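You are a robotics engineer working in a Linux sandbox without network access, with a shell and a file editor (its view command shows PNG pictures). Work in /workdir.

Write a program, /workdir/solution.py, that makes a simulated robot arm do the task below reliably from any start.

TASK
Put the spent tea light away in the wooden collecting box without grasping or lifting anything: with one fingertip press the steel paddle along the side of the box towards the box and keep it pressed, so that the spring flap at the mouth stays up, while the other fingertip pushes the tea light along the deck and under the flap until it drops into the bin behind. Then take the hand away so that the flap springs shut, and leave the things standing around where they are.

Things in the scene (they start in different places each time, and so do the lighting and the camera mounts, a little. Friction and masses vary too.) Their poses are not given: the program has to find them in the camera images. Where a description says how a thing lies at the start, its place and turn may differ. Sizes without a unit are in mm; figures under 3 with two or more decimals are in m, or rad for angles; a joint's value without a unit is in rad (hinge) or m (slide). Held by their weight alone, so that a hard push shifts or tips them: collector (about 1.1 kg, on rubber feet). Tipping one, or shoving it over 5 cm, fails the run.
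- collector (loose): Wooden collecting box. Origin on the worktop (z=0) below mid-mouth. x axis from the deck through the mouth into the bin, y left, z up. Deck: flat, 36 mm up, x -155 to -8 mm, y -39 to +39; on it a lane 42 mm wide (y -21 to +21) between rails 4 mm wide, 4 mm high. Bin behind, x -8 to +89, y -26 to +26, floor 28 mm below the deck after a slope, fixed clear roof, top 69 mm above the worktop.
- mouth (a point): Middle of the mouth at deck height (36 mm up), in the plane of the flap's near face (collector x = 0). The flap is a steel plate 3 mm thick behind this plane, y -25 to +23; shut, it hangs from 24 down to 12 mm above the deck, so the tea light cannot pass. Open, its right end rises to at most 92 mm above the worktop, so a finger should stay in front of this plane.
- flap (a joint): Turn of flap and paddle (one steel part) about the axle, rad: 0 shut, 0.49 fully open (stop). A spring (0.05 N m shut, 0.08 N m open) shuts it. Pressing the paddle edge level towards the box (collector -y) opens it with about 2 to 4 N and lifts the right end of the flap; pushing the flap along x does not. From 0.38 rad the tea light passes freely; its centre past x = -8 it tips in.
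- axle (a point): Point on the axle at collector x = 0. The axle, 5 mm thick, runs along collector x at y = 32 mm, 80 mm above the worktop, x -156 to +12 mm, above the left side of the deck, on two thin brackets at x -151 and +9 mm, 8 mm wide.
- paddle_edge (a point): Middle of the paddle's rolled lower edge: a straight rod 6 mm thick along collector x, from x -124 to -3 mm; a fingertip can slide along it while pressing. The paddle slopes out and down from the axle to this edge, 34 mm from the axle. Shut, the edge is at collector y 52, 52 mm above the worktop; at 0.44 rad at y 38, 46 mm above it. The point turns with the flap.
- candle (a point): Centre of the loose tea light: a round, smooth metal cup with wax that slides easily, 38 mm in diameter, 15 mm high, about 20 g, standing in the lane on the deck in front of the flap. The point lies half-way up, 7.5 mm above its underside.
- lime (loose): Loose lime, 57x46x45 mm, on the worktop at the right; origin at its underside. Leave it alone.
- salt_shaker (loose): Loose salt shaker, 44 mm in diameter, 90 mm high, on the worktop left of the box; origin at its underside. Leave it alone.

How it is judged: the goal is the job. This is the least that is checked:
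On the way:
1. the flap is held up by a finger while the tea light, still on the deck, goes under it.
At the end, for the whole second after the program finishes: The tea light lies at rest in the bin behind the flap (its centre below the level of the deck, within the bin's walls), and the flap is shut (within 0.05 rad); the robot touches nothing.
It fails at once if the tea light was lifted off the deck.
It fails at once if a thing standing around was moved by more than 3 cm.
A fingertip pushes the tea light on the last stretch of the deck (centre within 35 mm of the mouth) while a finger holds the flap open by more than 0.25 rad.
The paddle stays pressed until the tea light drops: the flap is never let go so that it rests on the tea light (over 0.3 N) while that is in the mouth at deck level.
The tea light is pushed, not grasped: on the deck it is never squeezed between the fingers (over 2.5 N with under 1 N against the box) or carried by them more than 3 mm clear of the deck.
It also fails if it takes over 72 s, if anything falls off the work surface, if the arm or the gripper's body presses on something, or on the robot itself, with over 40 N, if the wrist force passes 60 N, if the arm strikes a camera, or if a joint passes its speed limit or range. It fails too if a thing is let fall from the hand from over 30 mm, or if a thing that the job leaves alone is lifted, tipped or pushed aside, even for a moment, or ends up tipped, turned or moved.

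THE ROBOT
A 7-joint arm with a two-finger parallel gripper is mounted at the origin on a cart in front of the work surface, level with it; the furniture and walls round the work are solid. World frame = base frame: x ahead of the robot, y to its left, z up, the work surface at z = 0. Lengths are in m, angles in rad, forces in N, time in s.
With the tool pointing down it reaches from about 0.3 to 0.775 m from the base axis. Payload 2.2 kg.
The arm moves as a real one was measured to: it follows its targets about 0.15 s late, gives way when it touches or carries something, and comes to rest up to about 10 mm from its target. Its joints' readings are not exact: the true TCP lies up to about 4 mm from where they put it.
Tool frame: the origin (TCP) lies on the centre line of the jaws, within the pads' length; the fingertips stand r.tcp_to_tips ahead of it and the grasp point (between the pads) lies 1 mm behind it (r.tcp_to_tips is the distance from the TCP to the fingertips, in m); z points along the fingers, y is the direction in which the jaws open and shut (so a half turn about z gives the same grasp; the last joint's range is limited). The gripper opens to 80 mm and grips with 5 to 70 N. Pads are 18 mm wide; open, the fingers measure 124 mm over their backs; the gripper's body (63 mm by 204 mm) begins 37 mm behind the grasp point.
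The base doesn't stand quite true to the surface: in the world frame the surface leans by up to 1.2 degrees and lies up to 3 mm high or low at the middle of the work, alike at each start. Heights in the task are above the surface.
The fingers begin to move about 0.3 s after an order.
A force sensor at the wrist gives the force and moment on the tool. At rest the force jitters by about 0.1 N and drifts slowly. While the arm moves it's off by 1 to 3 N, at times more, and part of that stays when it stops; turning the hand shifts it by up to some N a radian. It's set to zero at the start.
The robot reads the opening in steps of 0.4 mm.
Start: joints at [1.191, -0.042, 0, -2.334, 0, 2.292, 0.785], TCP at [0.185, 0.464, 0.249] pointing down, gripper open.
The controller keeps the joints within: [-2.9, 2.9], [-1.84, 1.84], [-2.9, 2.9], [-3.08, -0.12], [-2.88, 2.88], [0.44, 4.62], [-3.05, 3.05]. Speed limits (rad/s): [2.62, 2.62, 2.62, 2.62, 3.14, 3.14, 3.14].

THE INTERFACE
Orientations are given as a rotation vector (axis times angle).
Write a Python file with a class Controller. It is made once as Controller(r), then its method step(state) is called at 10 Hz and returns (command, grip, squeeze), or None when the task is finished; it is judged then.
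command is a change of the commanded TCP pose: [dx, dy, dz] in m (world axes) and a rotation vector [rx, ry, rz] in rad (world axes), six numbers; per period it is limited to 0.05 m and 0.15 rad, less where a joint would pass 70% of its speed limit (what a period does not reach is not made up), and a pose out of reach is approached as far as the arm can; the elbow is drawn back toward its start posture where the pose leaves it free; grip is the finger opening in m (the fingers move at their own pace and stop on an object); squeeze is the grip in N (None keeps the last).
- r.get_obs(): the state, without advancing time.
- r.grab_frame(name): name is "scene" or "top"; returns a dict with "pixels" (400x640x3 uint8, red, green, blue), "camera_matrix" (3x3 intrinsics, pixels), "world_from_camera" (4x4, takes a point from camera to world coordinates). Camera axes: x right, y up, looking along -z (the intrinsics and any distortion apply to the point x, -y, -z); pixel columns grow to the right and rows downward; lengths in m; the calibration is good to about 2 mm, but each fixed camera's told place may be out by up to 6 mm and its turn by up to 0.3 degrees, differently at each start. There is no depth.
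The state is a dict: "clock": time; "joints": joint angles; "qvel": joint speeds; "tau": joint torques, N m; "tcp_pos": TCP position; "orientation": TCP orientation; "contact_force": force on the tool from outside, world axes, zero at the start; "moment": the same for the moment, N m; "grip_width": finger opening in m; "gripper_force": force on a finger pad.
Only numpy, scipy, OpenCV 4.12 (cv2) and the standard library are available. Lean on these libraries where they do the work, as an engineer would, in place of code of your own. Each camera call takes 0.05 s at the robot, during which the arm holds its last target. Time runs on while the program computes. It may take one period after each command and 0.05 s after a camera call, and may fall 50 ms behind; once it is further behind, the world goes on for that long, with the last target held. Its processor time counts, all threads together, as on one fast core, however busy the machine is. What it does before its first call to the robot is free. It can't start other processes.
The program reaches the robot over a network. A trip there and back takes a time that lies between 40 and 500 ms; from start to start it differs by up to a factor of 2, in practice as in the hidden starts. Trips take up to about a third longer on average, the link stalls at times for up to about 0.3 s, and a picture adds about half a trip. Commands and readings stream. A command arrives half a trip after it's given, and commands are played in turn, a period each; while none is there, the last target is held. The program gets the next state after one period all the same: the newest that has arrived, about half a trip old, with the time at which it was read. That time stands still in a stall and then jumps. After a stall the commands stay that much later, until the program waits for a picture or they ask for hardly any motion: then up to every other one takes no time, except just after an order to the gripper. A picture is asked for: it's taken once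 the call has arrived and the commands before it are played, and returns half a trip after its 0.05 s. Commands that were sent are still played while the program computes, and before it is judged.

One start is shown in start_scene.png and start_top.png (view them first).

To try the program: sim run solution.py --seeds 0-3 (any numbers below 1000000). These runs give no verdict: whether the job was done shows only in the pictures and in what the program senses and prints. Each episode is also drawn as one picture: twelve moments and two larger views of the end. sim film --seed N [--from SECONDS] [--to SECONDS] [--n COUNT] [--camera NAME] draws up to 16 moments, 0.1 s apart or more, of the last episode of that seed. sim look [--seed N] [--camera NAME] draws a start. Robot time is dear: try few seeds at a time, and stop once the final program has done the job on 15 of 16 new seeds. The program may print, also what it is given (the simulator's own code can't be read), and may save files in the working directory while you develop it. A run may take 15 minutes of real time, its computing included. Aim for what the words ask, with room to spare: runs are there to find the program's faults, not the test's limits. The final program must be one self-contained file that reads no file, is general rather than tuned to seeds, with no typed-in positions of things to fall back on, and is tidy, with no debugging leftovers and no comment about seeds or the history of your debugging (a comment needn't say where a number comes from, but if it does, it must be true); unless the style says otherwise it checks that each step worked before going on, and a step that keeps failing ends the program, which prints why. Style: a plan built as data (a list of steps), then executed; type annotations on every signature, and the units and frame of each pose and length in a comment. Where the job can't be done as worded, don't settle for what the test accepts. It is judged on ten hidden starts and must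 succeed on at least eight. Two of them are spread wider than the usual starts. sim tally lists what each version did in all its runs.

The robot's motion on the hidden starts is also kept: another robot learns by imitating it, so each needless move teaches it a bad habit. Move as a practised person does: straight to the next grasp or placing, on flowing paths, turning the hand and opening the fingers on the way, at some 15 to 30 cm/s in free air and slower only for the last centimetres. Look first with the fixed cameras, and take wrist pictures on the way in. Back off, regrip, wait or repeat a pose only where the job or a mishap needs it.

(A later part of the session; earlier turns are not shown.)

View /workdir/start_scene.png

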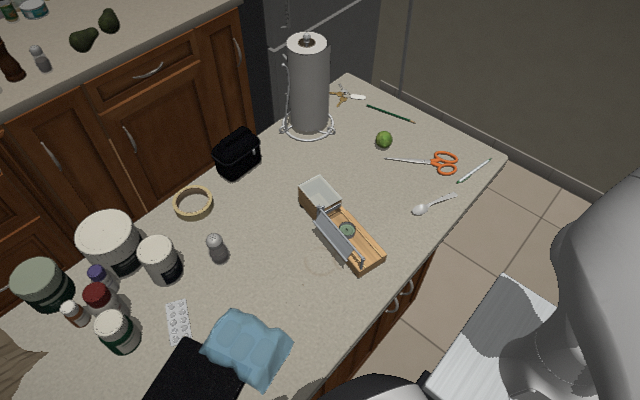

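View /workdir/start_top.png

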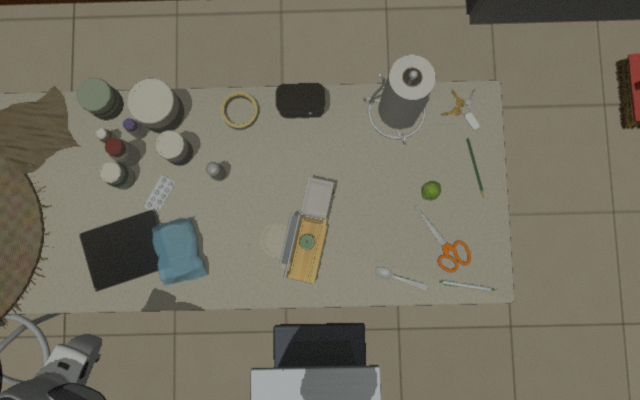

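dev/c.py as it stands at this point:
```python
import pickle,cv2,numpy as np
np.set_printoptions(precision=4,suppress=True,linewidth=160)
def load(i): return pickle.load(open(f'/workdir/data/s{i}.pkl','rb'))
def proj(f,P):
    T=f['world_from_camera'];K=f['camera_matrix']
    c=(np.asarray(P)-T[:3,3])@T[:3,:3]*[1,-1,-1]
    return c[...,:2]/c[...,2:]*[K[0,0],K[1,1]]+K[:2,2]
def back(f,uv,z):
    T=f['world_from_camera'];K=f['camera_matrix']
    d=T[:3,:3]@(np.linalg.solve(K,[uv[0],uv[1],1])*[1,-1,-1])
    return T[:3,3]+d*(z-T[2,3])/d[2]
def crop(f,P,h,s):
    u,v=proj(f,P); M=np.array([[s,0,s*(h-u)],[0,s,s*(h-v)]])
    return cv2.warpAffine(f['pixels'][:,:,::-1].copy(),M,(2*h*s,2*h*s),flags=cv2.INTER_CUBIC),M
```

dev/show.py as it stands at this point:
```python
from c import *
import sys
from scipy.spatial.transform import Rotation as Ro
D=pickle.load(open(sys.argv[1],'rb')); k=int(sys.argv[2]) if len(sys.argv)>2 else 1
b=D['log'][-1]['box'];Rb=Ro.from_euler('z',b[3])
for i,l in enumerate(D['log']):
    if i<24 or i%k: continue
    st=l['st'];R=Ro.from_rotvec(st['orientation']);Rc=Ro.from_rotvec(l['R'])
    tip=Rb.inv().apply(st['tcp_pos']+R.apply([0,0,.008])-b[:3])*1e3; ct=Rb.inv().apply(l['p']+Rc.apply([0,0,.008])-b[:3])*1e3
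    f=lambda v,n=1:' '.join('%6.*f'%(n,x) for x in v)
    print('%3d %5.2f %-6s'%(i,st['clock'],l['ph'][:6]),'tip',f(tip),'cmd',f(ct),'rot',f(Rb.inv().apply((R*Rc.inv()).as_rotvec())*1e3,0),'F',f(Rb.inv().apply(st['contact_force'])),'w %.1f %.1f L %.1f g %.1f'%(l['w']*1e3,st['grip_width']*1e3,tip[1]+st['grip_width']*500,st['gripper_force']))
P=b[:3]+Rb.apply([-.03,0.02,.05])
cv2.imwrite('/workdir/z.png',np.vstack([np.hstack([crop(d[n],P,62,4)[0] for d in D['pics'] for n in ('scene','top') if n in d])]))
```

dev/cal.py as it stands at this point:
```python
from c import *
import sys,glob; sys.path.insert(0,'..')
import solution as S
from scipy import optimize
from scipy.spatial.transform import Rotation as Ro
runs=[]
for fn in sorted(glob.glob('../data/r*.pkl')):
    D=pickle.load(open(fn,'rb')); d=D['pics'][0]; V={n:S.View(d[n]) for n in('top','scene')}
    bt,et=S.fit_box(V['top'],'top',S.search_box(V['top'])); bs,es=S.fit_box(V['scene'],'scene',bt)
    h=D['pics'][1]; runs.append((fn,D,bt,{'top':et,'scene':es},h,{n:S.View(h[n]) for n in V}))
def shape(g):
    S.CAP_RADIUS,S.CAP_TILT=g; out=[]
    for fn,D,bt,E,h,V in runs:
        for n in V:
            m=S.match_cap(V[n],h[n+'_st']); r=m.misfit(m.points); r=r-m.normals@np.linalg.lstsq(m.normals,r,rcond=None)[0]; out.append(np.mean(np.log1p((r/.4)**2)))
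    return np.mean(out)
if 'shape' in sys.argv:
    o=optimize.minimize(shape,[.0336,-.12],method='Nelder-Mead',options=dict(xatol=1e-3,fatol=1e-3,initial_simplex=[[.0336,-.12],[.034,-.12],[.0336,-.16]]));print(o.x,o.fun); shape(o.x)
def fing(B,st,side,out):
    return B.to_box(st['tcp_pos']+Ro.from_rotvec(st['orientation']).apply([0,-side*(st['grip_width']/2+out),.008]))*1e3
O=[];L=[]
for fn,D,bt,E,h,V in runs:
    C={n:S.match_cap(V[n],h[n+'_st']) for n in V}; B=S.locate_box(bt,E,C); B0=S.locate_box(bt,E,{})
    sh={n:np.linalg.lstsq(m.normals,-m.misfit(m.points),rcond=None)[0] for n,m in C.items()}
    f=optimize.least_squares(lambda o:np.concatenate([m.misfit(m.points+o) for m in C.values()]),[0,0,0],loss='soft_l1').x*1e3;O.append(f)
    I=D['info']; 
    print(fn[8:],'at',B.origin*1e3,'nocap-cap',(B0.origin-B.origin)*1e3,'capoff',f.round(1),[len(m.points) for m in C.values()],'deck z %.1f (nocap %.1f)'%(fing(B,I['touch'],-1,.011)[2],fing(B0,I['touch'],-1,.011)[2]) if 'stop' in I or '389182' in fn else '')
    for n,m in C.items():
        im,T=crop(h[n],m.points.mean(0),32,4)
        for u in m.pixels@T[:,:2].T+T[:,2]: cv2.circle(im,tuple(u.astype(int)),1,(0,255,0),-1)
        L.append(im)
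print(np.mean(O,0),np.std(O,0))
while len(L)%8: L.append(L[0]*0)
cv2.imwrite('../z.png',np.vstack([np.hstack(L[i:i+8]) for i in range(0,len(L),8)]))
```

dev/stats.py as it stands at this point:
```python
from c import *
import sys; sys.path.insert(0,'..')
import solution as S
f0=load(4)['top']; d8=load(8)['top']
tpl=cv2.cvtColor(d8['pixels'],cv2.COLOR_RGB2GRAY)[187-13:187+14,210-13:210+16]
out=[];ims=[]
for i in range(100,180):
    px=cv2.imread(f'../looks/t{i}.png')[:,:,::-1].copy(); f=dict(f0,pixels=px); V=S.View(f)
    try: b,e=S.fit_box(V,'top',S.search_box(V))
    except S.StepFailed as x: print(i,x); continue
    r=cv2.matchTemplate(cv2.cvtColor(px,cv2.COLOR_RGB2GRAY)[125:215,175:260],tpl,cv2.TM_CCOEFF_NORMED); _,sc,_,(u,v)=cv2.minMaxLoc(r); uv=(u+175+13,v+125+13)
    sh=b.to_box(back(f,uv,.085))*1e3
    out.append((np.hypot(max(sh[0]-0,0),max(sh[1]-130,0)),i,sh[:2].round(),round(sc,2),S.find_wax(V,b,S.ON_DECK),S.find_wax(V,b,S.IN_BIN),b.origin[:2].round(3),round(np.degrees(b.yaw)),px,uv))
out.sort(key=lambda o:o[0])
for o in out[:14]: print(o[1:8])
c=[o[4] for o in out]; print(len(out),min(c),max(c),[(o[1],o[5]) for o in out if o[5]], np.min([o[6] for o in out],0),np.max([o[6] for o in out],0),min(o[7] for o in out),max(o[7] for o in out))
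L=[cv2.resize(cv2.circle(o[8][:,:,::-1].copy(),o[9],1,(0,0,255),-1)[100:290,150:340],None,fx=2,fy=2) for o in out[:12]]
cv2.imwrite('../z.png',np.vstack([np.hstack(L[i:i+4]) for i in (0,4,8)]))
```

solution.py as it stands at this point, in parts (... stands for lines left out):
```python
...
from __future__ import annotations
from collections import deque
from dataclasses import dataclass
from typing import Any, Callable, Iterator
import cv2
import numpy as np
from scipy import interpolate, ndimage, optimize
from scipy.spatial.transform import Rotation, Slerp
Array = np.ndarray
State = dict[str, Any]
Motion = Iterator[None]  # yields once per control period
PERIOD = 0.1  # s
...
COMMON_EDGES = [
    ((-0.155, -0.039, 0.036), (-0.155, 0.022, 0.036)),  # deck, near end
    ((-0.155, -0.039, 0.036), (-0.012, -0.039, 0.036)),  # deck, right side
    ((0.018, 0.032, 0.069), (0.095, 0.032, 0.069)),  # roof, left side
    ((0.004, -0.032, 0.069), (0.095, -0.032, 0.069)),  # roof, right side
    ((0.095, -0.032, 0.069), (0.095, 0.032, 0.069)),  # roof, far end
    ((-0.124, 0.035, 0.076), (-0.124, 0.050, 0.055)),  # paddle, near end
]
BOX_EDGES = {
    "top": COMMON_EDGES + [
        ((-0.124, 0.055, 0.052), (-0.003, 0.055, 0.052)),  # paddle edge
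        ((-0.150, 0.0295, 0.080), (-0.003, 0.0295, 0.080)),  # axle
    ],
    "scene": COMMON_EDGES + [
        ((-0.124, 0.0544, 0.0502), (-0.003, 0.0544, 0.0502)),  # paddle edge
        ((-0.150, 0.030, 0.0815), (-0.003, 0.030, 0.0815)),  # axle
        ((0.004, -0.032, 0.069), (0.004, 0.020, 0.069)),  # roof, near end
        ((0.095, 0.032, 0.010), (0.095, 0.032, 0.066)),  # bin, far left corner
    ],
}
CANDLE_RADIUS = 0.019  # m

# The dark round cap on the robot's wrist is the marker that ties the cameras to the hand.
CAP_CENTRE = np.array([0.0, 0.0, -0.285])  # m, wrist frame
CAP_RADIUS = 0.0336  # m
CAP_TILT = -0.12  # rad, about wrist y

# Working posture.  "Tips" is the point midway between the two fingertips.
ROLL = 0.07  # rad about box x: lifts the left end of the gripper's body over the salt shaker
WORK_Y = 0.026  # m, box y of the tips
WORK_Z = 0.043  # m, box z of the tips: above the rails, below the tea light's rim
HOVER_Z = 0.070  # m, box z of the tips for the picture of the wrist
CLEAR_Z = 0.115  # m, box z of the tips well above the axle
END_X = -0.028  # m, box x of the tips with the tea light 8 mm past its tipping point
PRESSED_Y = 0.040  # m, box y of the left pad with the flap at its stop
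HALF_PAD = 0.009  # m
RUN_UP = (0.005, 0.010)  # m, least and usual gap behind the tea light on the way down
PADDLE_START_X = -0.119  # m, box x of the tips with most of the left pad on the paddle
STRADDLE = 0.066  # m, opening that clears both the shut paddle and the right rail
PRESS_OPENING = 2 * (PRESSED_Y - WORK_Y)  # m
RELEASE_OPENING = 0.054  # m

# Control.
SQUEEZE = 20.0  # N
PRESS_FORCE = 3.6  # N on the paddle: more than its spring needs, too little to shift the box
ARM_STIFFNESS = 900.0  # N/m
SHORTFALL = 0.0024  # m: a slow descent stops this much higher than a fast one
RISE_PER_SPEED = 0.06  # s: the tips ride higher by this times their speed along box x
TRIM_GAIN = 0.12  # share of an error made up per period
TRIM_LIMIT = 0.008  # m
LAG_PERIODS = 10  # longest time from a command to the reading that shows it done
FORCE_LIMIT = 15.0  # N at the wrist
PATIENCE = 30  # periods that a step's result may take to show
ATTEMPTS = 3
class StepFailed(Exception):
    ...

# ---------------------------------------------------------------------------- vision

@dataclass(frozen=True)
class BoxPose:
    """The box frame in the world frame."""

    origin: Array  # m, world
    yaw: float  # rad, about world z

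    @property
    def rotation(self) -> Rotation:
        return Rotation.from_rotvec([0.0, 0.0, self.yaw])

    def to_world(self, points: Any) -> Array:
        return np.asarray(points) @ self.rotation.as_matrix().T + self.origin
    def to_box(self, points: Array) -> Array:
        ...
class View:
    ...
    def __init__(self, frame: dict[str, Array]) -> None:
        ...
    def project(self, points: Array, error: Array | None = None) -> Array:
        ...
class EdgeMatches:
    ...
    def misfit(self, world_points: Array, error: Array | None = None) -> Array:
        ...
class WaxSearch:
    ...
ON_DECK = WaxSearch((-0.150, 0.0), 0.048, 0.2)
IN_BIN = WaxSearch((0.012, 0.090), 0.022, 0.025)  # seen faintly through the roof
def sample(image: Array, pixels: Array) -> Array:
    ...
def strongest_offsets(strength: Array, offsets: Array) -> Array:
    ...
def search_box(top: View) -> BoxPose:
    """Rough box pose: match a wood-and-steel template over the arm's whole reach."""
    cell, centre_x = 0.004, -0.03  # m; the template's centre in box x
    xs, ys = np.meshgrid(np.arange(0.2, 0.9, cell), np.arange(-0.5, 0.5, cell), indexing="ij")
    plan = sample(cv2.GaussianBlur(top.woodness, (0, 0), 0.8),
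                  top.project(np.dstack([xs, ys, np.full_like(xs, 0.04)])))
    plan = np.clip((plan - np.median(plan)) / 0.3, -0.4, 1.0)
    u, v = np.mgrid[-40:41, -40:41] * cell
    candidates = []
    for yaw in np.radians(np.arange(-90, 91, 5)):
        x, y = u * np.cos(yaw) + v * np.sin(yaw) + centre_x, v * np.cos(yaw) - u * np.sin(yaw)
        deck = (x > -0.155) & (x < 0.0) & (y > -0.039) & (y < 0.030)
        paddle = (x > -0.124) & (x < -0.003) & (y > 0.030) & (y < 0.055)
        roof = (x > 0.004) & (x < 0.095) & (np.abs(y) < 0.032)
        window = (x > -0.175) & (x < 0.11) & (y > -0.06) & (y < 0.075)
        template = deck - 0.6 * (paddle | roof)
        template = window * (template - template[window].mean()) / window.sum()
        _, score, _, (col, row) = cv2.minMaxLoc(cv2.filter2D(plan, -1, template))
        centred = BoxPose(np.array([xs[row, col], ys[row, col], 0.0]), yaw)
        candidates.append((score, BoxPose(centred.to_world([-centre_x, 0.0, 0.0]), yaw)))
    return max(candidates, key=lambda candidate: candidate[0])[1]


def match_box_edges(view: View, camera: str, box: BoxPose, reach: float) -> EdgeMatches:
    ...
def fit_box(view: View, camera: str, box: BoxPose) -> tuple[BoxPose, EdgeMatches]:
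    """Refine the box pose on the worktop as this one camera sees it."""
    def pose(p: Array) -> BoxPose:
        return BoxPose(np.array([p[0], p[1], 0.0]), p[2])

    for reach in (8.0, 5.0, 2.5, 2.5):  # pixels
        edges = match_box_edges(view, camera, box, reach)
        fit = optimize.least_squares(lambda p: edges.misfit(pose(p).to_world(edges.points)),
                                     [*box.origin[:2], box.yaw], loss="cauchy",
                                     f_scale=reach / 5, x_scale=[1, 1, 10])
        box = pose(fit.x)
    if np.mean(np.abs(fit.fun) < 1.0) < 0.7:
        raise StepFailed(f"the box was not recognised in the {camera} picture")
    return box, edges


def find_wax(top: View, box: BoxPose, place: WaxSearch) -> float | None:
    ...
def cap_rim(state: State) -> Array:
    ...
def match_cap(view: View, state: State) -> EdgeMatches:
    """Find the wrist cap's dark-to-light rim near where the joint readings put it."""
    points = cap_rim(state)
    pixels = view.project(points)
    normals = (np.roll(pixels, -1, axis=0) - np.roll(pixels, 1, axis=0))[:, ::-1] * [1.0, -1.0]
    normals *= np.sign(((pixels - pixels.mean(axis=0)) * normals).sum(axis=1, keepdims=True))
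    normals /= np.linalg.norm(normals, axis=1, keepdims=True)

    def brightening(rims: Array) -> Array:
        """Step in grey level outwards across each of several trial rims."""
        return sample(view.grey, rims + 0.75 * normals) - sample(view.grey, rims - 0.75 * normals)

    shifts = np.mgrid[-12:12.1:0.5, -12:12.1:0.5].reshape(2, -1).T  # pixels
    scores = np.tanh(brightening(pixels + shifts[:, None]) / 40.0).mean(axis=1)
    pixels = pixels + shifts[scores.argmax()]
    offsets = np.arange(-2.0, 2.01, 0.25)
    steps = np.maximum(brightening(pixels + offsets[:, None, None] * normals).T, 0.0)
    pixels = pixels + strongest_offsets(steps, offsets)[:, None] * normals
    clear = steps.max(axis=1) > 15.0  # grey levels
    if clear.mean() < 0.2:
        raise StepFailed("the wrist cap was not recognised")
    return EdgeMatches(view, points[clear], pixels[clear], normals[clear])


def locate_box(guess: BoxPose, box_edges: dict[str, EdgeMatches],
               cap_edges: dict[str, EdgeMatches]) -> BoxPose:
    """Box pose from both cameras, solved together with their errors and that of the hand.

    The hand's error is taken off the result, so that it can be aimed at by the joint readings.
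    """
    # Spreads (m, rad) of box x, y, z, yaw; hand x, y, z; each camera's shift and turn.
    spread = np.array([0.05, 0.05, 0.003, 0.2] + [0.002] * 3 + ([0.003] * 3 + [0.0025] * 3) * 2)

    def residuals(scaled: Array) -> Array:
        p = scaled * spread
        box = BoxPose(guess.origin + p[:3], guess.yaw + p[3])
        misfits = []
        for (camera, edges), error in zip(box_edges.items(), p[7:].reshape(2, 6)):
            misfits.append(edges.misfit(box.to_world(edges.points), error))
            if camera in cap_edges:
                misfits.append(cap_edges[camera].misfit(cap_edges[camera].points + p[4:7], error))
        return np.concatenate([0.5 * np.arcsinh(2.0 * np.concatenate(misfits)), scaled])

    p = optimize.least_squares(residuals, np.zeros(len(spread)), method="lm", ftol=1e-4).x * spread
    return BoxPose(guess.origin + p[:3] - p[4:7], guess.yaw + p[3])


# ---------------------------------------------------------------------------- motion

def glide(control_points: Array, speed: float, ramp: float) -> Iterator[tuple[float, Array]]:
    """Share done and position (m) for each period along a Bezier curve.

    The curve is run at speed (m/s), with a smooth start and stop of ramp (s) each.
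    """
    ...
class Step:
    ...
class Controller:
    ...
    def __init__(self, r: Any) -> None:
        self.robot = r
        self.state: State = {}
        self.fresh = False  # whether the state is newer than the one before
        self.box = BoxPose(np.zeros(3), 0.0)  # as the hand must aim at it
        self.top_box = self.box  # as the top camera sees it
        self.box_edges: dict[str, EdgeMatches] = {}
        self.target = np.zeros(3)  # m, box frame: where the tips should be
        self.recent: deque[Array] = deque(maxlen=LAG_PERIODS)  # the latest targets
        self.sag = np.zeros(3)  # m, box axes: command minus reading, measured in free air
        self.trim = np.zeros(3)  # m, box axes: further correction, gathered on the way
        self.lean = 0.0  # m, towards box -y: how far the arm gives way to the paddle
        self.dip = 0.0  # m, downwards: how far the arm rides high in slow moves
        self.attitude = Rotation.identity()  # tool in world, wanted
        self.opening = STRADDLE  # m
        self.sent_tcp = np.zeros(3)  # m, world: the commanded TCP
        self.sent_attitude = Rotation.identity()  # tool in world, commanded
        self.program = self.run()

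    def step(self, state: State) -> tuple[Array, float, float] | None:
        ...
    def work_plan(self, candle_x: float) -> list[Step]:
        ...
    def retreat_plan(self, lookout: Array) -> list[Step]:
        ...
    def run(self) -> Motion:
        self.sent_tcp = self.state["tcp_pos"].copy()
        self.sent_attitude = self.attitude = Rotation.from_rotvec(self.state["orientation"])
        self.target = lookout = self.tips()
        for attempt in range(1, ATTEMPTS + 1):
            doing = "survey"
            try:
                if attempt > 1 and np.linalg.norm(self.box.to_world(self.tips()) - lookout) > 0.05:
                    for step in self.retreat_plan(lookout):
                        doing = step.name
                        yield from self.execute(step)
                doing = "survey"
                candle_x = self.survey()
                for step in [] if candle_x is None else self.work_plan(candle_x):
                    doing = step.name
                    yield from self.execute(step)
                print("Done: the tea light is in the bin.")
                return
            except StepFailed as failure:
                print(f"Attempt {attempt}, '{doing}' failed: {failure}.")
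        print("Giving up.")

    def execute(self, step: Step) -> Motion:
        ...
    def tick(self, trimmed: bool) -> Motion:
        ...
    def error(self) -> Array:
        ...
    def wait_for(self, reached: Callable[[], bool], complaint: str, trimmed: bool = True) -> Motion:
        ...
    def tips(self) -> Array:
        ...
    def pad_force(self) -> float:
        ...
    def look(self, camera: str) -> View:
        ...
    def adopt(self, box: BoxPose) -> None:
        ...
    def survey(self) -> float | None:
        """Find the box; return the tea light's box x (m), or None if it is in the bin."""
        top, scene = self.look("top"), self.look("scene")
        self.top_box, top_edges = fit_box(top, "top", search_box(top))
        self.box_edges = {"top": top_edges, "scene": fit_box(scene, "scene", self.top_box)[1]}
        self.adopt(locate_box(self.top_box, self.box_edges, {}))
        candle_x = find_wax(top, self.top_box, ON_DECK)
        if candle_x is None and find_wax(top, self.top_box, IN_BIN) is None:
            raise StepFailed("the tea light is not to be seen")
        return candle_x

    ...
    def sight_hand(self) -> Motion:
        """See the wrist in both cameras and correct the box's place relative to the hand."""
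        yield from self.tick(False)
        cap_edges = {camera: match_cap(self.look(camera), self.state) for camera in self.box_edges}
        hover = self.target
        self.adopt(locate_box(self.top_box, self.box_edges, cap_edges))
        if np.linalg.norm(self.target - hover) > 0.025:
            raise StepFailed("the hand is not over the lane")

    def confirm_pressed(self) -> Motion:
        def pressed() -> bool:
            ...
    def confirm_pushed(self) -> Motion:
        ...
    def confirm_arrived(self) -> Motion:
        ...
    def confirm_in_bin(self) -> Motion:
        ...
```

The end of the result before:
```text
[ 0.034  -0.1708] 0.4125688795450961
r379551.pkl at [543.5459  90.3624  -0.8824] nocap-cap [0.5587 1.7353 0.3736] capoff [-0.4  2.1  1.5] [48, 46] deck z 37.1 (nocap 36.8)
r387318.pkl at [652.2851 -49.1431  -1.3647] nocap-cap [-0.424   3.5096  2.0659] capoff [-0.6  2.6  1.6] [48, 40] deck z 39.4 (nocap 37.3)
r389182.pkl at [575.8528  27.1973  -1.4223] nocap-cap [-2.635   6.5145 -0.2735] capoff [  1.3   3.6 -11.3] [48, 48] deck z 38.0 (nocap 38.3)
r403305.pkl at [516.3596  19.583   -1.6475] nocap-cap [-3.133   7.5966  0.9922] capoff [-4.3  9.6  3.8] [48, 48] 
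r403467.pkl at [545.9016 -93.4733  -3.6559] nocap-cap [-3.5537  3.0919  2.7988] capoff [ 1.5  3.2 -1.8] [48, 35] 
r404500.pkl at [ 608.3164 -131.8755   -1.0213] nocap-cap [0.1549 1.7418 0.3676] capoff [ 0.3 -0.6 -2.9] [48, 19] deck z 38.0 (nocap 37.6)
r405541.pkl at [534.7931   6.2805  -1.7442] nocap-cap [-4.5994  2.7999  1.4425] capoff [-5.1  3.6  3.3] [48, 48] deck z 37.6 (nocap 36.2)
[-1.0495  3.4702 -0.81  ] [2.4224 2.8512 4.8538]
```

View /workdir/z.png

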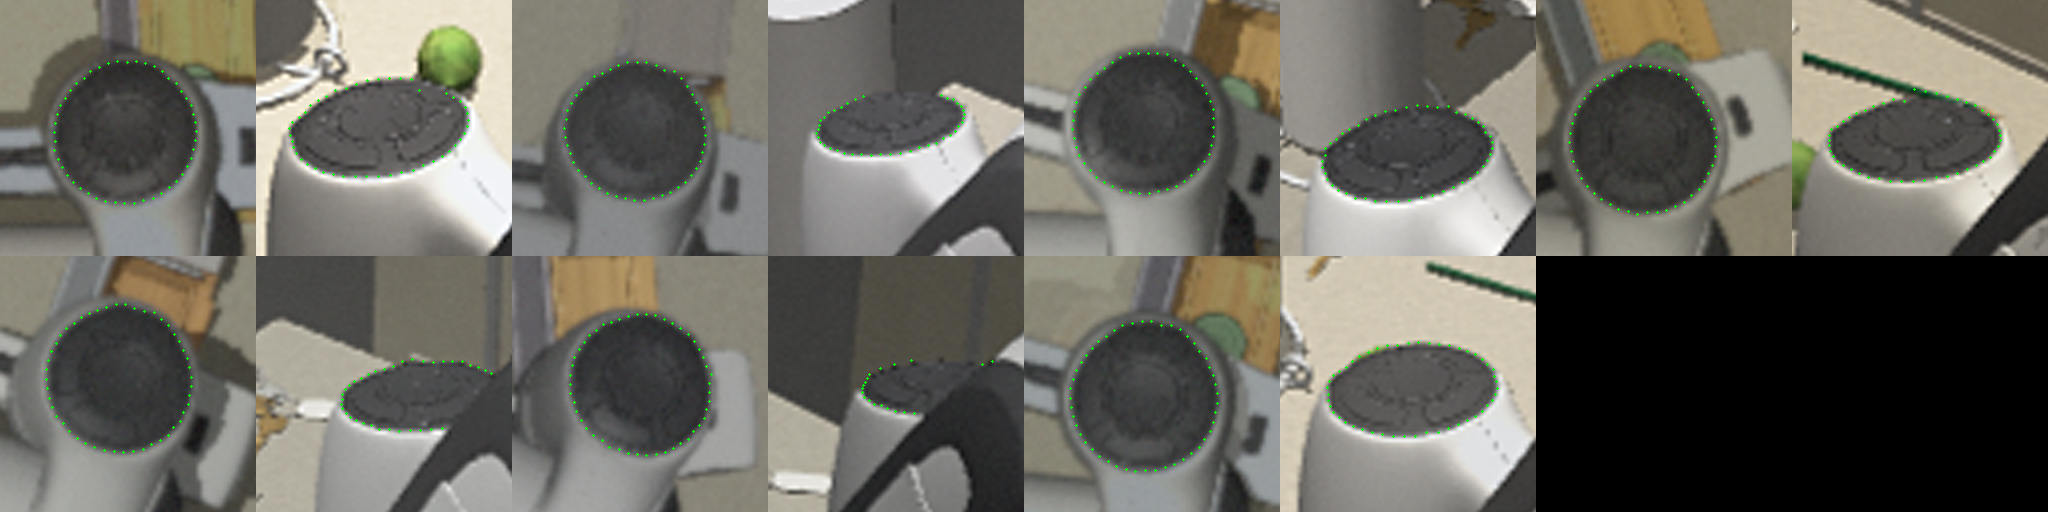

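```bash
cd /workdir/dev; cat > cal2.py <<'E'
exec(open('cal.py').read().split("O=[];L=[]")[0])
S.CAP_RADIUS,S.CAP_TILT=.034,-.17
for use in (('top','scene'),('top',),()):
  print(use)
  for fn,D,bt,E,h,V in runs:
    B=S.locate_box(bt,E,{n:S.match_cap(V[n],h[n+'_st']) for n in use if n in V}); I=D['info']
    P=[l['st'] for l in D['log'] if l['ph'].startswith('push')]; st=I.get('stop',P[-1])
    if '387318' in fn: st=P[5]
    print(fn[8:],(B.origin*1e3).round(1),'stop y %.1f'%fing(B,st,1,0)[1],'g',round(st['gripper_force'],1),'deck z %.1f'%(fing(B,I['touch'],-1,.011)[2]) if 'stop' in I or '389182' in fn else '')
E
python3 cal2.py
cat > sh.py <<'E'
exec(open('stats.py').read().split("out=[]")[0])
R=[];L=[]
for i in range(100,180):
    px=cv2.imread(f'../looks/t{i}.png')[:,:,::-1].copy(); f=dict(f0,pixels=px); V=S.View(f)
    b,e=S.fit_box(V,'top',S.search_box(V))
    r=cv2.matchTemplate(cv2.cvtColor(px,cv2.COLOR_RGB2GRAY)[125:215,175:260],tpl,cv2.TM_CCOEFF_NORMED); _,sc,_,(u,v)=cv2.minMaxLoc(r); u+=188;v+=138
    w=V.woodness[v-16:v+16,u-16:u+16]; 
    L.append(np.hstack([px[v-16:v+16,u-16:u+16,::-1],cv2.cvtColor(np.clip((w-np.median(w))*400+128,0,255).astype(np.uint8),cv2.COLOR_GRAY2BGR)]))
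cv2.imwrite('../z.png',cv2.resize(np.vstack([np.hstack(L[i:i+8]) for i in range(0,80,8)]),None,fx=3,fy=3))
E
python3 sh.py
```

View /workdir/z.png

```text
('top', 'scene')
r379551.pkl [543.5  90.4  -0.8] stop y 40.2 g 2.4 deck z 37.1
r387318.pkl [652.3 -49.1  -1.4] stop y 41.4 g 1.8 deck z 39.4
r389182.pkl [575.8  27.2  -1.5] stop y 40.2 g 1.7 deck z 38.0
r403305.pkl [516.4  19.6  -1.7] stop y 39.6 g 3.0 
r403467.pkl [545.9 -93.4  -3.6] stop y 41.9 g 2.9 
r404500.pkl [ 608.4 -131.9   -1. ] stop y 41.9 g 2.3 deck z 37.9
r405541.pkl [534.8   6.3  -1.7] stop y 40.5 g 2.4 deck z 37.6
('top',)
r379551.pkl [544.1  90.4  -0.4] stop y 40.2 g 2.4 deck z 36.7
r387318.pkl [652.  -49.3   0.3] stop y 41.6 g 1.8 deck z 37.7
r389182.pkl [575.2  27.2  -2.6] stop y 40.4 g 1.7 deck z 39.1
r403305.pkl [516.1  19.4  -1.5] stop y 39.7 g 3.0 
r403467.pkl [544.7 -93.9  -1.2] stop y 42.8 g 2.9 
r404500.pkl [ 607.7 -132.    -0.8] stop y 42.1 g 2.3 deck z 37.7
r405541.pkl [534.4   6.1  -0.7] stop y 40.8 g 2.4 deck z 36.6
()
r379551.pkl [544.1  92.1  -0.5] stop y 38.6 g 2.4 deck z 36.8
r387318.pkl [651.9 -45.6   0.7] stop y 37.9 g 1.8 deck z 37.3
r389182.pkl [573.2  33.7  -1.7] stop y 34.7 g 1.7 deck z 38.3
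r403305.pkl [513.2  27.2  -0.7] stop y 31.5 g 3.0 
r403467.pkl [542.3 -90.4  -0.9] stop y 40.3 g 2.9 
r404500.pkl [ 608.5 -130.1   -0.7] stop y 40.2 g 2.3 deck z 37.6
r405541.pkl [530.2   9.1  -0.3] stop y 39.2 g 2.4 deck z 36.2
```

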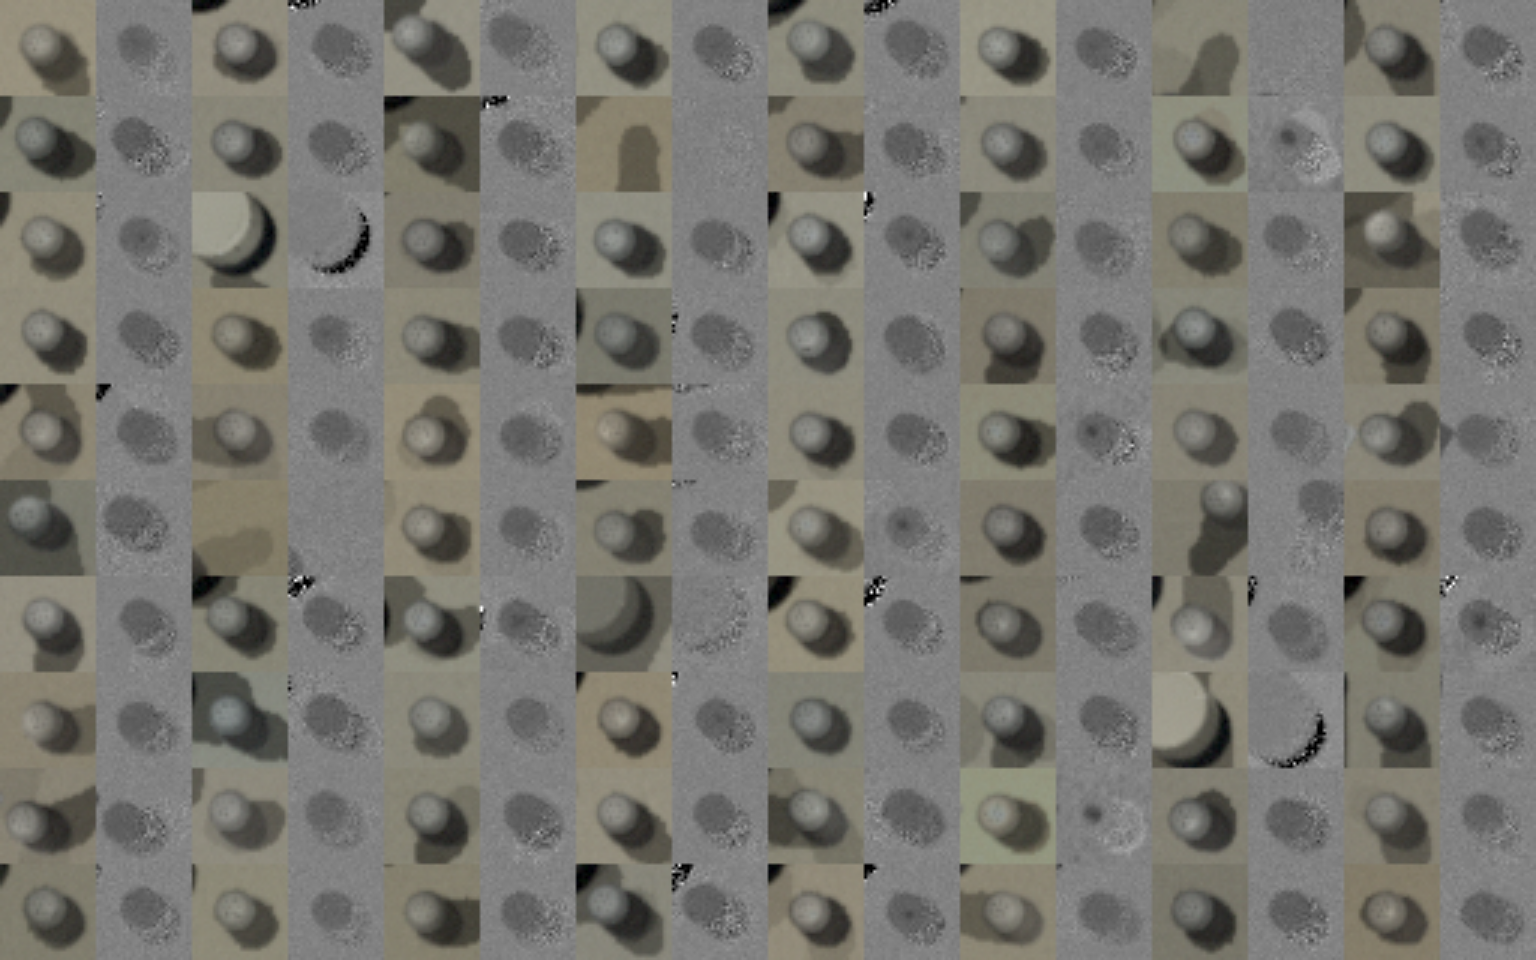

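```bash
cd /workdir; python3 - <<'E'
s=open('solution.py').read()
def rep(a,b):
    global s
    assert a in s,a
    s=s.replace(a,b)
rep("CAP_CENTRE = np.array([0.0, 0.0, -0.285])","CAP_CENTRE = np.array([0.0, -0.0012, -0.285])")
rep("CAP_RADIUS = 0.0336","CAP_RADIUS = 0.034"); rep("CAP_TILT = -0.12","CAP_TILT = -0.17")
rep("ROLL = 0.07 ","ROLL = 0.11 "); rep("WORK_Z = 0.043","WORK_Z = 0.0415"); rep("PRESS_FORCE = 3.6","PRESS_FORCE = 3.3")
rep("clear.mean() < 0.2","clear.mean() < 0.7")
rep("ties the cameras to the hand","ties the top camera to the hand")
rep("""# The dark round cap""","""# The worktop's lean against the robot's base, calibrated by touching the deck with a fingertip.
WORKTOP_SLOPE = 0.016  # m of height per m of world x
WORKTOP_LEVEL_X = 0.56  # m, world x of the mouth at which the deck has its nominal height

# The dark round cap""")
rep("""    origin: Array  # m, world
    yaw: float  # rad, about world z
""","""    x: float  # m, world
    y: float  # m, world
    yaw: float  # rad, about world z

    @property
    def origin(self) -> Array:
        return np.array([self.x, self.y, WORKTOP_SLOPE * (self.x - WORKTOP_LEVEL_X)])
""")
rep("""        centred = BoxPose(np.array([xs[row, col], ys[row, col], 0.0]), yaw)
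        candidates.append((score, BoxPose(centred.to_world([-centre_x, 0.0, 0.0]), yaw)))
""","""        mouth = BoxPose(xs[row, col], ys[row, col], yaw).to_world([-centre_x, 0.0, 0.0])
        candidates.append((score, BoxPose(mouth[0], mouth[1], yaw)))
""")
rep("""    def pose(p: Array) -> BoxPose:
        return BoxPose(np.array([p[0], p[1], 0.0]), p[2])

""","")
rep("""edges.misfit(pose(p).to_world(edges.points)),
                                     [*box.origin[:2], box.yaw], loss""","""edges.misfit(BoxPose(*p).to_world(edges.points)),
                                     [box.x, box.y, box.yaw], loss""")
rep("box = pose(fit.x)","box = BoxPose(*fit.x)")
a=s.index("def locate_box");b=s.index("# ---------------------------------------------------------------------------- motion")
s=s[:a]+'''def locate_box(guess: BoxPose, box_edges: dict[str, EdgeMatches],
               cap_edges: EdgeMatches | None = None) -> BoxPose:
    """Box pose from both cameras, solved together with their errors and that of the hand.

    cap_edges is the wrist cap in the top camera.  The hand's error is taken off the result,
    so that the box can be aimed at by the joint readings.
    """
    # Spreads (m, rad) of box x, y, yaw; hand x, y, z; each camera's shift and turn.
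    spread = np.array([0.05, 0.05, 0.2] + [0.002] * 3 + ([0.003] * 3 + [0.0025] * 3) * 2)
    start = np.array([guess.x, guess.y, guess.yaw])

    def residuals(scaled: Array) -> Array:
        change, hand, top, scene = np.split(scaled * spread, [3, 6, 12])
        box = BoxPose(*(start + change))
        misfits = [box_edges[camera].misfit(box.to_world(box_edges[camera].points), error)
                   for camera, error in (("top", top), ("scene", scene))]
        if cap_edges is not None:
            misfits.append(cap_edges.misfit(cap_edges.points + hand, top))
        return np.r_[0.5 * np.arcsinh(2.0 * np.concatenate(misfits)), scaled]  # damps outliers

    p = optimize.least_squares(residuals, np.zeros(len(spread)), method="lm", ftol=1e-4).x * spread
    return BoxPose(*(start + p[:3] - [p[3], p[4], 0.0]))


'''+s[b:]
rep("BoxPose(np.zeros(3), 0.0)","BoxPose(0.0, 0.0, 0.0)")
rep("self.box_edges, {}))","self.box_edges))")
rep("""        cap_edges = {camera: match_cap(self.look(camera), self.state) for camera in self.box_edges}
""","""        top = self.look("top")
        cap_edges = match_cap(top, self.state)
""")
rep("See the wrist in both cameras and","See the wrist from above and")
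rep("self.target = lookout = self.tips()","self.target = self.tips()\n        lookout = self.box.to_world(self.target)")
open('solution.py','w').write(s)
E
cd dev; python3 -c "
from c import *
import glob
for fn in sorted(glob.glob('../data/r*.pkl')):
  h=pickle.load(open(fn,'rb'))['pics'][1]; print((h['top_st']['tcp_pos']-h['scene_st']['tcp_pos'])*1e3)
"; mkdir ../data/old; mv ../data/r*.pkl ../data/old
```

```text
[-0.3774 -0.2277  0.0108]
[-0.1611 -0.452   0.2569]
[ 0.0819 -0.4267  0.1449]
[-0.0746 -0.203   0.1   ]
[-0.3682 -0.2888 -0.003 ]
[-0.3101 -0.5218  0.3002]
[-0.5953 -0.1448 -0.0328]
```

```bash
cd /workdir; (cat solution.py dev/wrap.txt; cat <<'E'
TOUCH=False
B2=Controller
class Controller(B2):
    n=0
    def survey(s):
        global END_X
        s.n+=1; END_X=-.066 if s.n==1 else -.028
        if s.n>1: print('expected candle',max(l['tip'][0] for l in s.log if l['ph'][:4] in('push','take'))+.028)
        c=super().survey(); print('candle',c,s.top_box); return c
E
) > dev/t4.py; sim run dev/t4.py --seeds 7,9
```

```text
seed 7: ran (25.52 s, 0.23 s of it while the program computed)
  peaks (forces smoothed over 0.04 s; joint_speed as a share of its limit): {'wrist_N': 4.53, 'joint_speed': 0.35}
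  printed:
    candle -0.07399999999999993 BoxPose(x=np.float64(0.5256113944151009), y=np.float64(-0.013994232669633358), yaw=np.float64(-0.19063982604651356))
    Attempt 1, 'take the hand away' failed: the tea light is not to be seen in the bin.
    expected candle -0.031228519103366065
    candle -0.03199999999999989 BoxPose(x=np.float64(0.5255415278605496), y=np.float64(-0.014100475915876973), yaw=np.float64(-0.19022225113956975))
    Done: the tea light is in the bin.
    /workdir/data/r404669.pkl
    push x -114.4..-22.3 z 40.8..42.9 | last stretch pad_y 40.0..40.1 force 3.1..3.7
seed 9: ran (24.8 s, 0.25 s of it while the program computed)
  peaks (forces smoothed over 0.04 s; joint_speed as a share of its limit): {'wrist_N': 4.25, 'joint_speed': 0.28}
  printed:
    candle -0.05599999999999991 BoxPose(x=np.float64(0.6332404704308414), y=np.float64(0.0055516027026664685), yaw=np.float64(-0.15053356399430898))
    Attempt 1, 'take the hand away' failed: the tea light is not to be seen in the bin.
    expected candle -0.030584416550341404
    candle -0.03299999999999989 BoxPose(x=np.float64(0.6329864682912156), y=np.float64(0.005565319713058639), yaw=np.float64(-0.1508667873618943))
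    Done: the tea light is in the bin.
    /workdir/data/r377190.pkl
    push x -96.5..-21.8 z 40.0..42.2 | last stretch pad_y 40.9..41.1 force 3.4..3.6
seed 7 drawn, picture: /workdir/pics/film_22_7.png
seed 9 drawn, picture: /workdir/pics/film_22_9.png
2 run
```

```bash
cd /workdir/dev; python3 show.py ../data/r404669.pkl | sed -n 6,72p | cut -c1-150
```

View /workdir/pics/film_22_7.png

```text
 29  3.94 go dow tip -129.8   26.7  102.0 cmd -117.4   27.9   68.3 rot      2     19    -12 F    0.6   -3.5   -0.1 w 66.0 66.2 L 59.8 g 0.0
 30  4.60 go dow tip -122.0   28.0   69.3 cmd -115.7   27.6   65.7 rot     -7     19     -8 F   -0.1   -1.1   -0.1 w 66.0 66.2 L 61.0 g 0.0
 31  4.70 go dow tip -122.1   28.3   69.2 cmd -113.1   27.0   61.8 rot     -7     19     -7 F    0.1   -1.1    0.0 w 66.0 66.2 L 61.3 g 0.0
 32  4.80 go dow tip -122.2   28.4   69.2 cmd -110.9   26.6   57.9 rot     -7     19     -7 F   -0.3   -1.0    0.1 w 66.0 66.2 L 61.5 g 0.0
 33  4.90 go dow tip -122.2   28.4   69.2 cmd -109.4   26.2   53.9 rot     -7     19     -7 F    0.0   -1.1    0.1 w 66.0 66.2 L 61.5 g 0.0
 34  4.97 go dow tip -122.2   28.5   69.2 cmd -108.4   26.0   49.9 rot     -6     19     -7 F    0.1   -1.1    0.1 w 66.0 66.2 L 61.6 g 0.0
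 35  5.10 go dow tip -122.0   28.8   69.0 cmd -107.8   25.3   45.8 rot     -4     18     -6 F   -0.4   -0.5    0.2 w 28.0 66.2 L 61.9 g 0.0
 36  5.20 go dow tip -121.3   28.2   68.4 cmd -107.5   24.6   41.9 rot     -3     16     -6 F   -0.2   -1.2    0.3 w 28.0 66.2 L 61.3 g 0.0
 37  5.31 go dow tip -119.6   27.0   66.0 cmd -107.5   24.0   39.8 rot     -2     16     -6 F   -0.3   -1.9   -0.3 w 28.0 66.2 L 60.1 g 0.0
 38  5.40 go dow tip -118.0   26.3   62.6 cmd -107.5   23.4   39.6 rot     -3     16     -6 F    0.3   -1.3   -0.2 w 28.0 66.2 L 59.4 g 0.0
 39  5.51 go dow tip -116.4   25.9   57.7 cmd -107.5   22.8   39.7 rot     -4     17     -5 F   -0.2   -0.7    0.9 w 28.0 66.2 L 59.0 g 0.0
 40  5.60 go dow tip -115.6   25.7   53.4 cmd -107.5   22.2   39.7 rot     -5     17     -5 F    0.2   -0.8   -1.0 w 28.0 66.2 L 58.8 g 0.0
 41  5.70 go dow tip -114.9   25.2   49.1 cmd -107.5   22.2   39.7 rot     -6     18     -4 F    0.6   -1.4   -1.1 w 28.0 66.2 L 58.3 g 0.0
 42  5.80 go dow tip -114.5   24.6   45.5 cmd -107.5   22.2   39.7 rot     -7     18     -4 F   -0.7   -0.3    0.7 w 28.0 62.0 L 55.6 g 0.8
 43  5.88 go dow tip -114.4   25.0   43.6 cmd -107.4   22.2   39.7 rot     -6     19     -3 F   -0.4    0.9    0.0 w 28.0 54.4 L 52.3 g 1.0
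 44  6.00 go dow tip -114.2   26.8   42.4 cmd -107.3   22.2   39.7 rot     -3     20     -2 F    0.0    1.7   -1.3 w 28.0 42.7 L 48.1 g 1.3
 45  6.11 push t tip -114.1   27.2   42.2 cmd -106.9   22.2   39.6 rot     -0     20     -3 F   -0.2    1.8   -1.0 w 28.0 32.1 L 43.3 g 1.4
 46  6.19 push t tip -114.0   26.9   42.2 cmd -105.4   22.1   39.2 rot      1     20     -5 F   -0.6    1.6   -1.0 w 28.0 28.7 L 41.3 g 1.3
 47  6.31 push t tip -114.0   26.6   42.0 cmd -102.1   22.0   38.3 rot      4     21     -7 F   -0.9    1.5   -0.7 w 28.0 28.0 L 40.6 g 1.3
 48  6.40 push t tip -114.0   26.8   42.0 cmd  -97.5   21.9   37.6 rot      6     21     -8 F   -1.1    1.4   -0.1 w 28.0 28.0 L 40.8 g 1.2
 49  6.50 push t tip -113.9   27.0   41.9 cmd  -92.7   21.8   37.2 rot      8     21     -8 F   -1.4    1.0    0.8 w 28.0 28.0 L 41.0 g 1.2
 50  6.60 push t tip -113.8   26.9   41.9 cmd  -88.0   21.6   37.0 rot      8     21     -6 F   -1.4    1.1    0.6 w 28.0 28.0 L 40.9 g 1.2
 51  6.70 push t tip -113.6   26.7   41.9 cmd  -83.3   21.5   37.0 rot      9     21     -3 F   -1.6    1.2    0.1 w 28.0 28.0 L 40.7 g 1.3
 52  6.79 push t tip -112.8   26.3   42.1 cmd  -78.7   21.5   36.9 rot      9     20      1 F   -1.7    1.2   -0.3 w 28.0 28.0 L 40.3 g 1.3
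 53  6.91 push t tip -109.5   25.9   42.7 cmd  -74.1   21.4   36.9 rot      9     15      6 F   -1.7    1.7   -0.0 w 28.0 28.0 L 39.8 g 1.3
 54  7.00 push t tip -105.4   25.8   42.9 cmd  -69.5   21.3   36.9 rot      9     12      8 F   -1.9    1.4    0.2 w 28.0 28.0 L 39.8 g 1.4
 55  7.10 push t tip -100.3   25.8   42.7 cmd  -65.1   21.3   36.9 rot      8      7      9 F   -2.4    2.6    0.7 w 28.0 28.0 L 39.8 g 1.7
 56  7.21 push t tip  -94.8   25.9   42.2 cmd  -61.9   21.4   37.4 rot      6      3     10 F   -2.1    1.6    0.4 w 28.0 28.0 L 39.8 g 1.8
 57  7.30 push t tip  -90.2   25.9   41.9 cmd  -60.5   21.4   38.2 rot      5     -0     10 F   -1.8    2.5    1.1 w 28.0 28.0 L 39.9 g 1.8
 58  7.40 push t tip  -85.3   25.9   41.7 cmd  -60.3   21.5   39.0 rot      4     -4     10 F   -2.1    2.6   -0.3 w 28.0 28.0 L 39.9 g 1.9
 59  7.50 push t tip  -80.4   25.9   41.5 cmd  -60.3   21.6   39.4 rot      2     -8     10 F   -2.8    2.6    0.3 w 28.0 28.0 L 39.9 g 2.0
 60  7.61 push t tip  -75.1   25.9   41.3 cmd  -60.3   21.7   39.5 rot      1    -12      9 F   -2.5    3.1    0.7 w 28.0 28.0 L 39.9 g 2.0
 61  7.70 push t tip  -71.1   25.9   41.2 cmd  -60.3   21.8   39.6 rot      1    -14      9 F   -2.0    3.2    0.5 w 28.0 28.0 L 39.9 g 2.0
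 62  7.77 push t tip  -68.8   26.0   41.2 cmd  -60.3   21.8   39.6 rot      1    -14      9 F   -1.8    2.8    0.4 w 28.0 28.0 L 40.0 g 2.0
 63  7.91 take t tip  -66.1   26.0   41.3 cmd  -60.8   24.0   41.3 rot      1    -13      9 F   -1.8    2.7   -0.3 w 54.0 28.0 L 40.0 g 1.9
 64  8.00 take t tip  -65.8   26.0   41.3 cmd  -61.3   25.7   44.0 rot      0    -12      9 F   -2.2    2.4   -0.4 w 54.0 28.0 L 40.0 g 1.8
 65  8.09 take t tip  -65.7   26.0   41.4 cmd  -61.9   25.8   49.7 rot      0    -12      9 F   -2.1    2.2   -0.6 w 54.0 28.0 L 40.0 g 1.8
 66  8.17 take t tip  -65.7   26.0   41.4 cmd  -63.2   25.8   58.9 rot     -0    -11      9 F   -2.3    2.4   -0.5 w 54.0 28.0 L 40.0 g 1.7
 67  8.30 take t tip  -65.6   26.0   41.4 cmd  -65.8   25.8   71.1 rot     -0    -11      9 F   -2.2    2.2   -0.5 w 54.0 28.0 L 40.0 g 1.7
 68  8.39 take t tip  -65.6   26.1   41.4 cmd  -70.4   25.8   84.7 rot     -0    -11      8 F   -1.9    1.5   -0.6 w 54.0 28.0 L 40.1 g 1.3
 69  8.50 take t tip  -65.0   27.1   41.8 cmd  -77.6   25.8   97.4 rot     -1    -11      8 F   -1.5    1.2   -0.4 w 54.0 28.0 L 41.1 g 1.2
 70  8.60 take t tip  -63.9   28.8   42.5 cmd  -87.7   25.8  107.4 rot     -1    -13      8 F   -1.4    1.1    0.6 w 54.0 30.6 L 44.1 g 1.0
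 71  8.71 take t tip  -62.4   29.6   45.2 cmd  -98.8   25.8  113.0 rot     -2    -15      7 F   -0.1    0.9   -2.3 w 54.0 40.4 L 49.9 g 1.1
 72  8.81 take t tip  -60.8   30.6   52.0 cmd -107.7   25.8  115.1 rot     -0    -16      7 F   -0.4   -1.1   -0.6 w 54.0 50.3 L 55.8 g 0.0
 73  8.91 take t tip  -59.0   31.1   64.1 cmd -113.1   25.8  115.5 rot      4    -18      5 F    1.0   -1.5   -0.6 w 54.0 53.7 L 57.9 g 0.0
 74  9.01 take t tip  -61.5   31.0   78.5 cmd -115.3   25.8  115.6 rot      7    -17      5 F    1.5   -0.2    0.0 w 54.0 54.1 L 58.1 g 0.0
 75  9.10 take t tip  -68.2   30.9   91.0 cmd -115.5   25.8  115.6 rot      9    -14      5 F    1.3   -1.1   -1.6 w 54.0 54.1 L 57.9 g 0.0
 76  9.21 take t tip  -80.0   29.1  102.2 cmd -115.5   25.8  115.6 rot      9     -9      4 F    1.0   -1.2   -1.4 w 54.0 54.1 L 56.1 g 0.0
 77  9.30 rise c tip  -91.2   27.4  107.8 cmd -115.5   25.8  115.9 rot      8     -6      3 F   -0.2   -1.3    0.3 w 54.0 54.1 L 54.5 g 0.0
 78  9.94 rise c tip -113.2   25.7  111.6 cmd -115.5   25.8  118.7 rot      6      1      4 F   -0.2   -0.9    0.0 w 54.0 54.1 L 52.8 g 0.0
 79 10.04 rise c tip -113.2   25.7  111.6 cmd -115.5   25.8  125.3 rot      6      2      4 F    0.0   -0.9   -0.0 w 54.0 54.1 L 52.8 g 0.0
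 80 10.15 rise c tip -113.2   25.7  111.6 cmd -115.5   25.8  135.9 rot      6      2      4 F   -0.1   -1.3   -0.2 w 54.0 54.1 L 52.8 g 0.0
 81 10.23 rise c tip -113.2   25.7  111.6 cmd -115.5   25.8  142.5 rot      6      2      4 F    0.0   -1.0   -0.0 w 54.0 54.1 L 52.8 g 0.0
 82 10.34 rise c tip -113.2   25.7  111.6 cmd -115.5   25.8  145.3 rot      6      2      4 F   -0.1   -1.0    0.1 w 54.0 54.1 L 52.8 g 0.0
 83 10.43 rise c tip -113.1   25.8  111.8 cmd -115.5   25.8  145.6 rot      6      1      4 F    0.1   -1.2   -0.2 w 54.0 54.1 L 52.8 g 0.0
 84 10.55 rise c tip -111.9   26.0  114.1 cmd -115.5   25.8  145.6 rot      6     -4      3 F   -0.0   -1.8    0.6 w 54.0 54.1 L 53.1 g 0.0
 85 10.65 rise c tip -110.9   26.8  119.9 cmd -115.5   25.8  145.6 rot      6     -9      4 F   -0.9   -0.5    0.5 w 54.0 54.1 L 53.9 g 0.0
 86 10.74 clear  tip -110.5   28.0  128.2 cmd -115.5   25.8  145.9 rot      7    -12      4 F   -0.6   -0.8    0.2 w 66.0 54.1 L 55.0 g 0.0
 87 10.84 clear  tip -110.5   29.2  137.2 cmd -115.6   25.9  148.9 rot      9    -14      5 F   -0.9   -1.0    1.4 w 66.0 54.1 L 56.2 g 0.0
 88 10.93 clear  tip -110.9   29.7  142.3 cmd -116.6   27.1  156.4 rot     11    -14      5 F    0.2   -0.7    0.4 w 66.0 54.1 L 56.8 g 0.0
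 89 11.04 clear  tip -111.7   29.4  143.4 cmd -120.5   32.0  168.5 rot     10    -12      5 F   -0.2   -0.5   -0.1 w 66.0 54.1 L 56.4 g 0.0
 90 11.12 clear  tip -112.3   29.0  142.9 cmd -129.4   42.8  182.0 rot     10    -11      4 F   -0.4   -0.6   -0.8 w 66.0 54.1 L 56.0 g 0.0
 91 11.25 clear  tip -112.7   28.5  142.5 cmd -142.8   59.1  194.1 rot      9    -10      4 F   -0.3   -1.0   -0.1 w 66.0 54.1 L 55.5 g 0.0
 92 11.34 clear  tip -112.7   28.4  142.5 cmd -158.6   78.5  203.8 rot      9    -10      4 F    0.2   -1.1    0.1 w 66.0 54.1 L 55.4 g 0.0
 93 11.37 clear  tip -112.7   28.4  142.6 cmd -175.2   98.8  211.3 rot      9    -10      4 F   -0.1   -1.1   -0.5 w 66.0 54.1 L 55.4 g 0.0
 94 11.37 clear  tip -112.7   28.4  142.6 cmd -192.1  119.4  217.3 rot      9    -10      4 F   -0.1   -1.1   -0.5 w 66.0 54.1 L 55.4 g 0.0
 95 11.63 clear  tip -114.8   33.7  159.1 cmd -209.1  140.1  222.0 rot      8     -8      5 F   -0.2   -2.0    0.0 w 66.0 65.8 L 66.5 g 0.0
```

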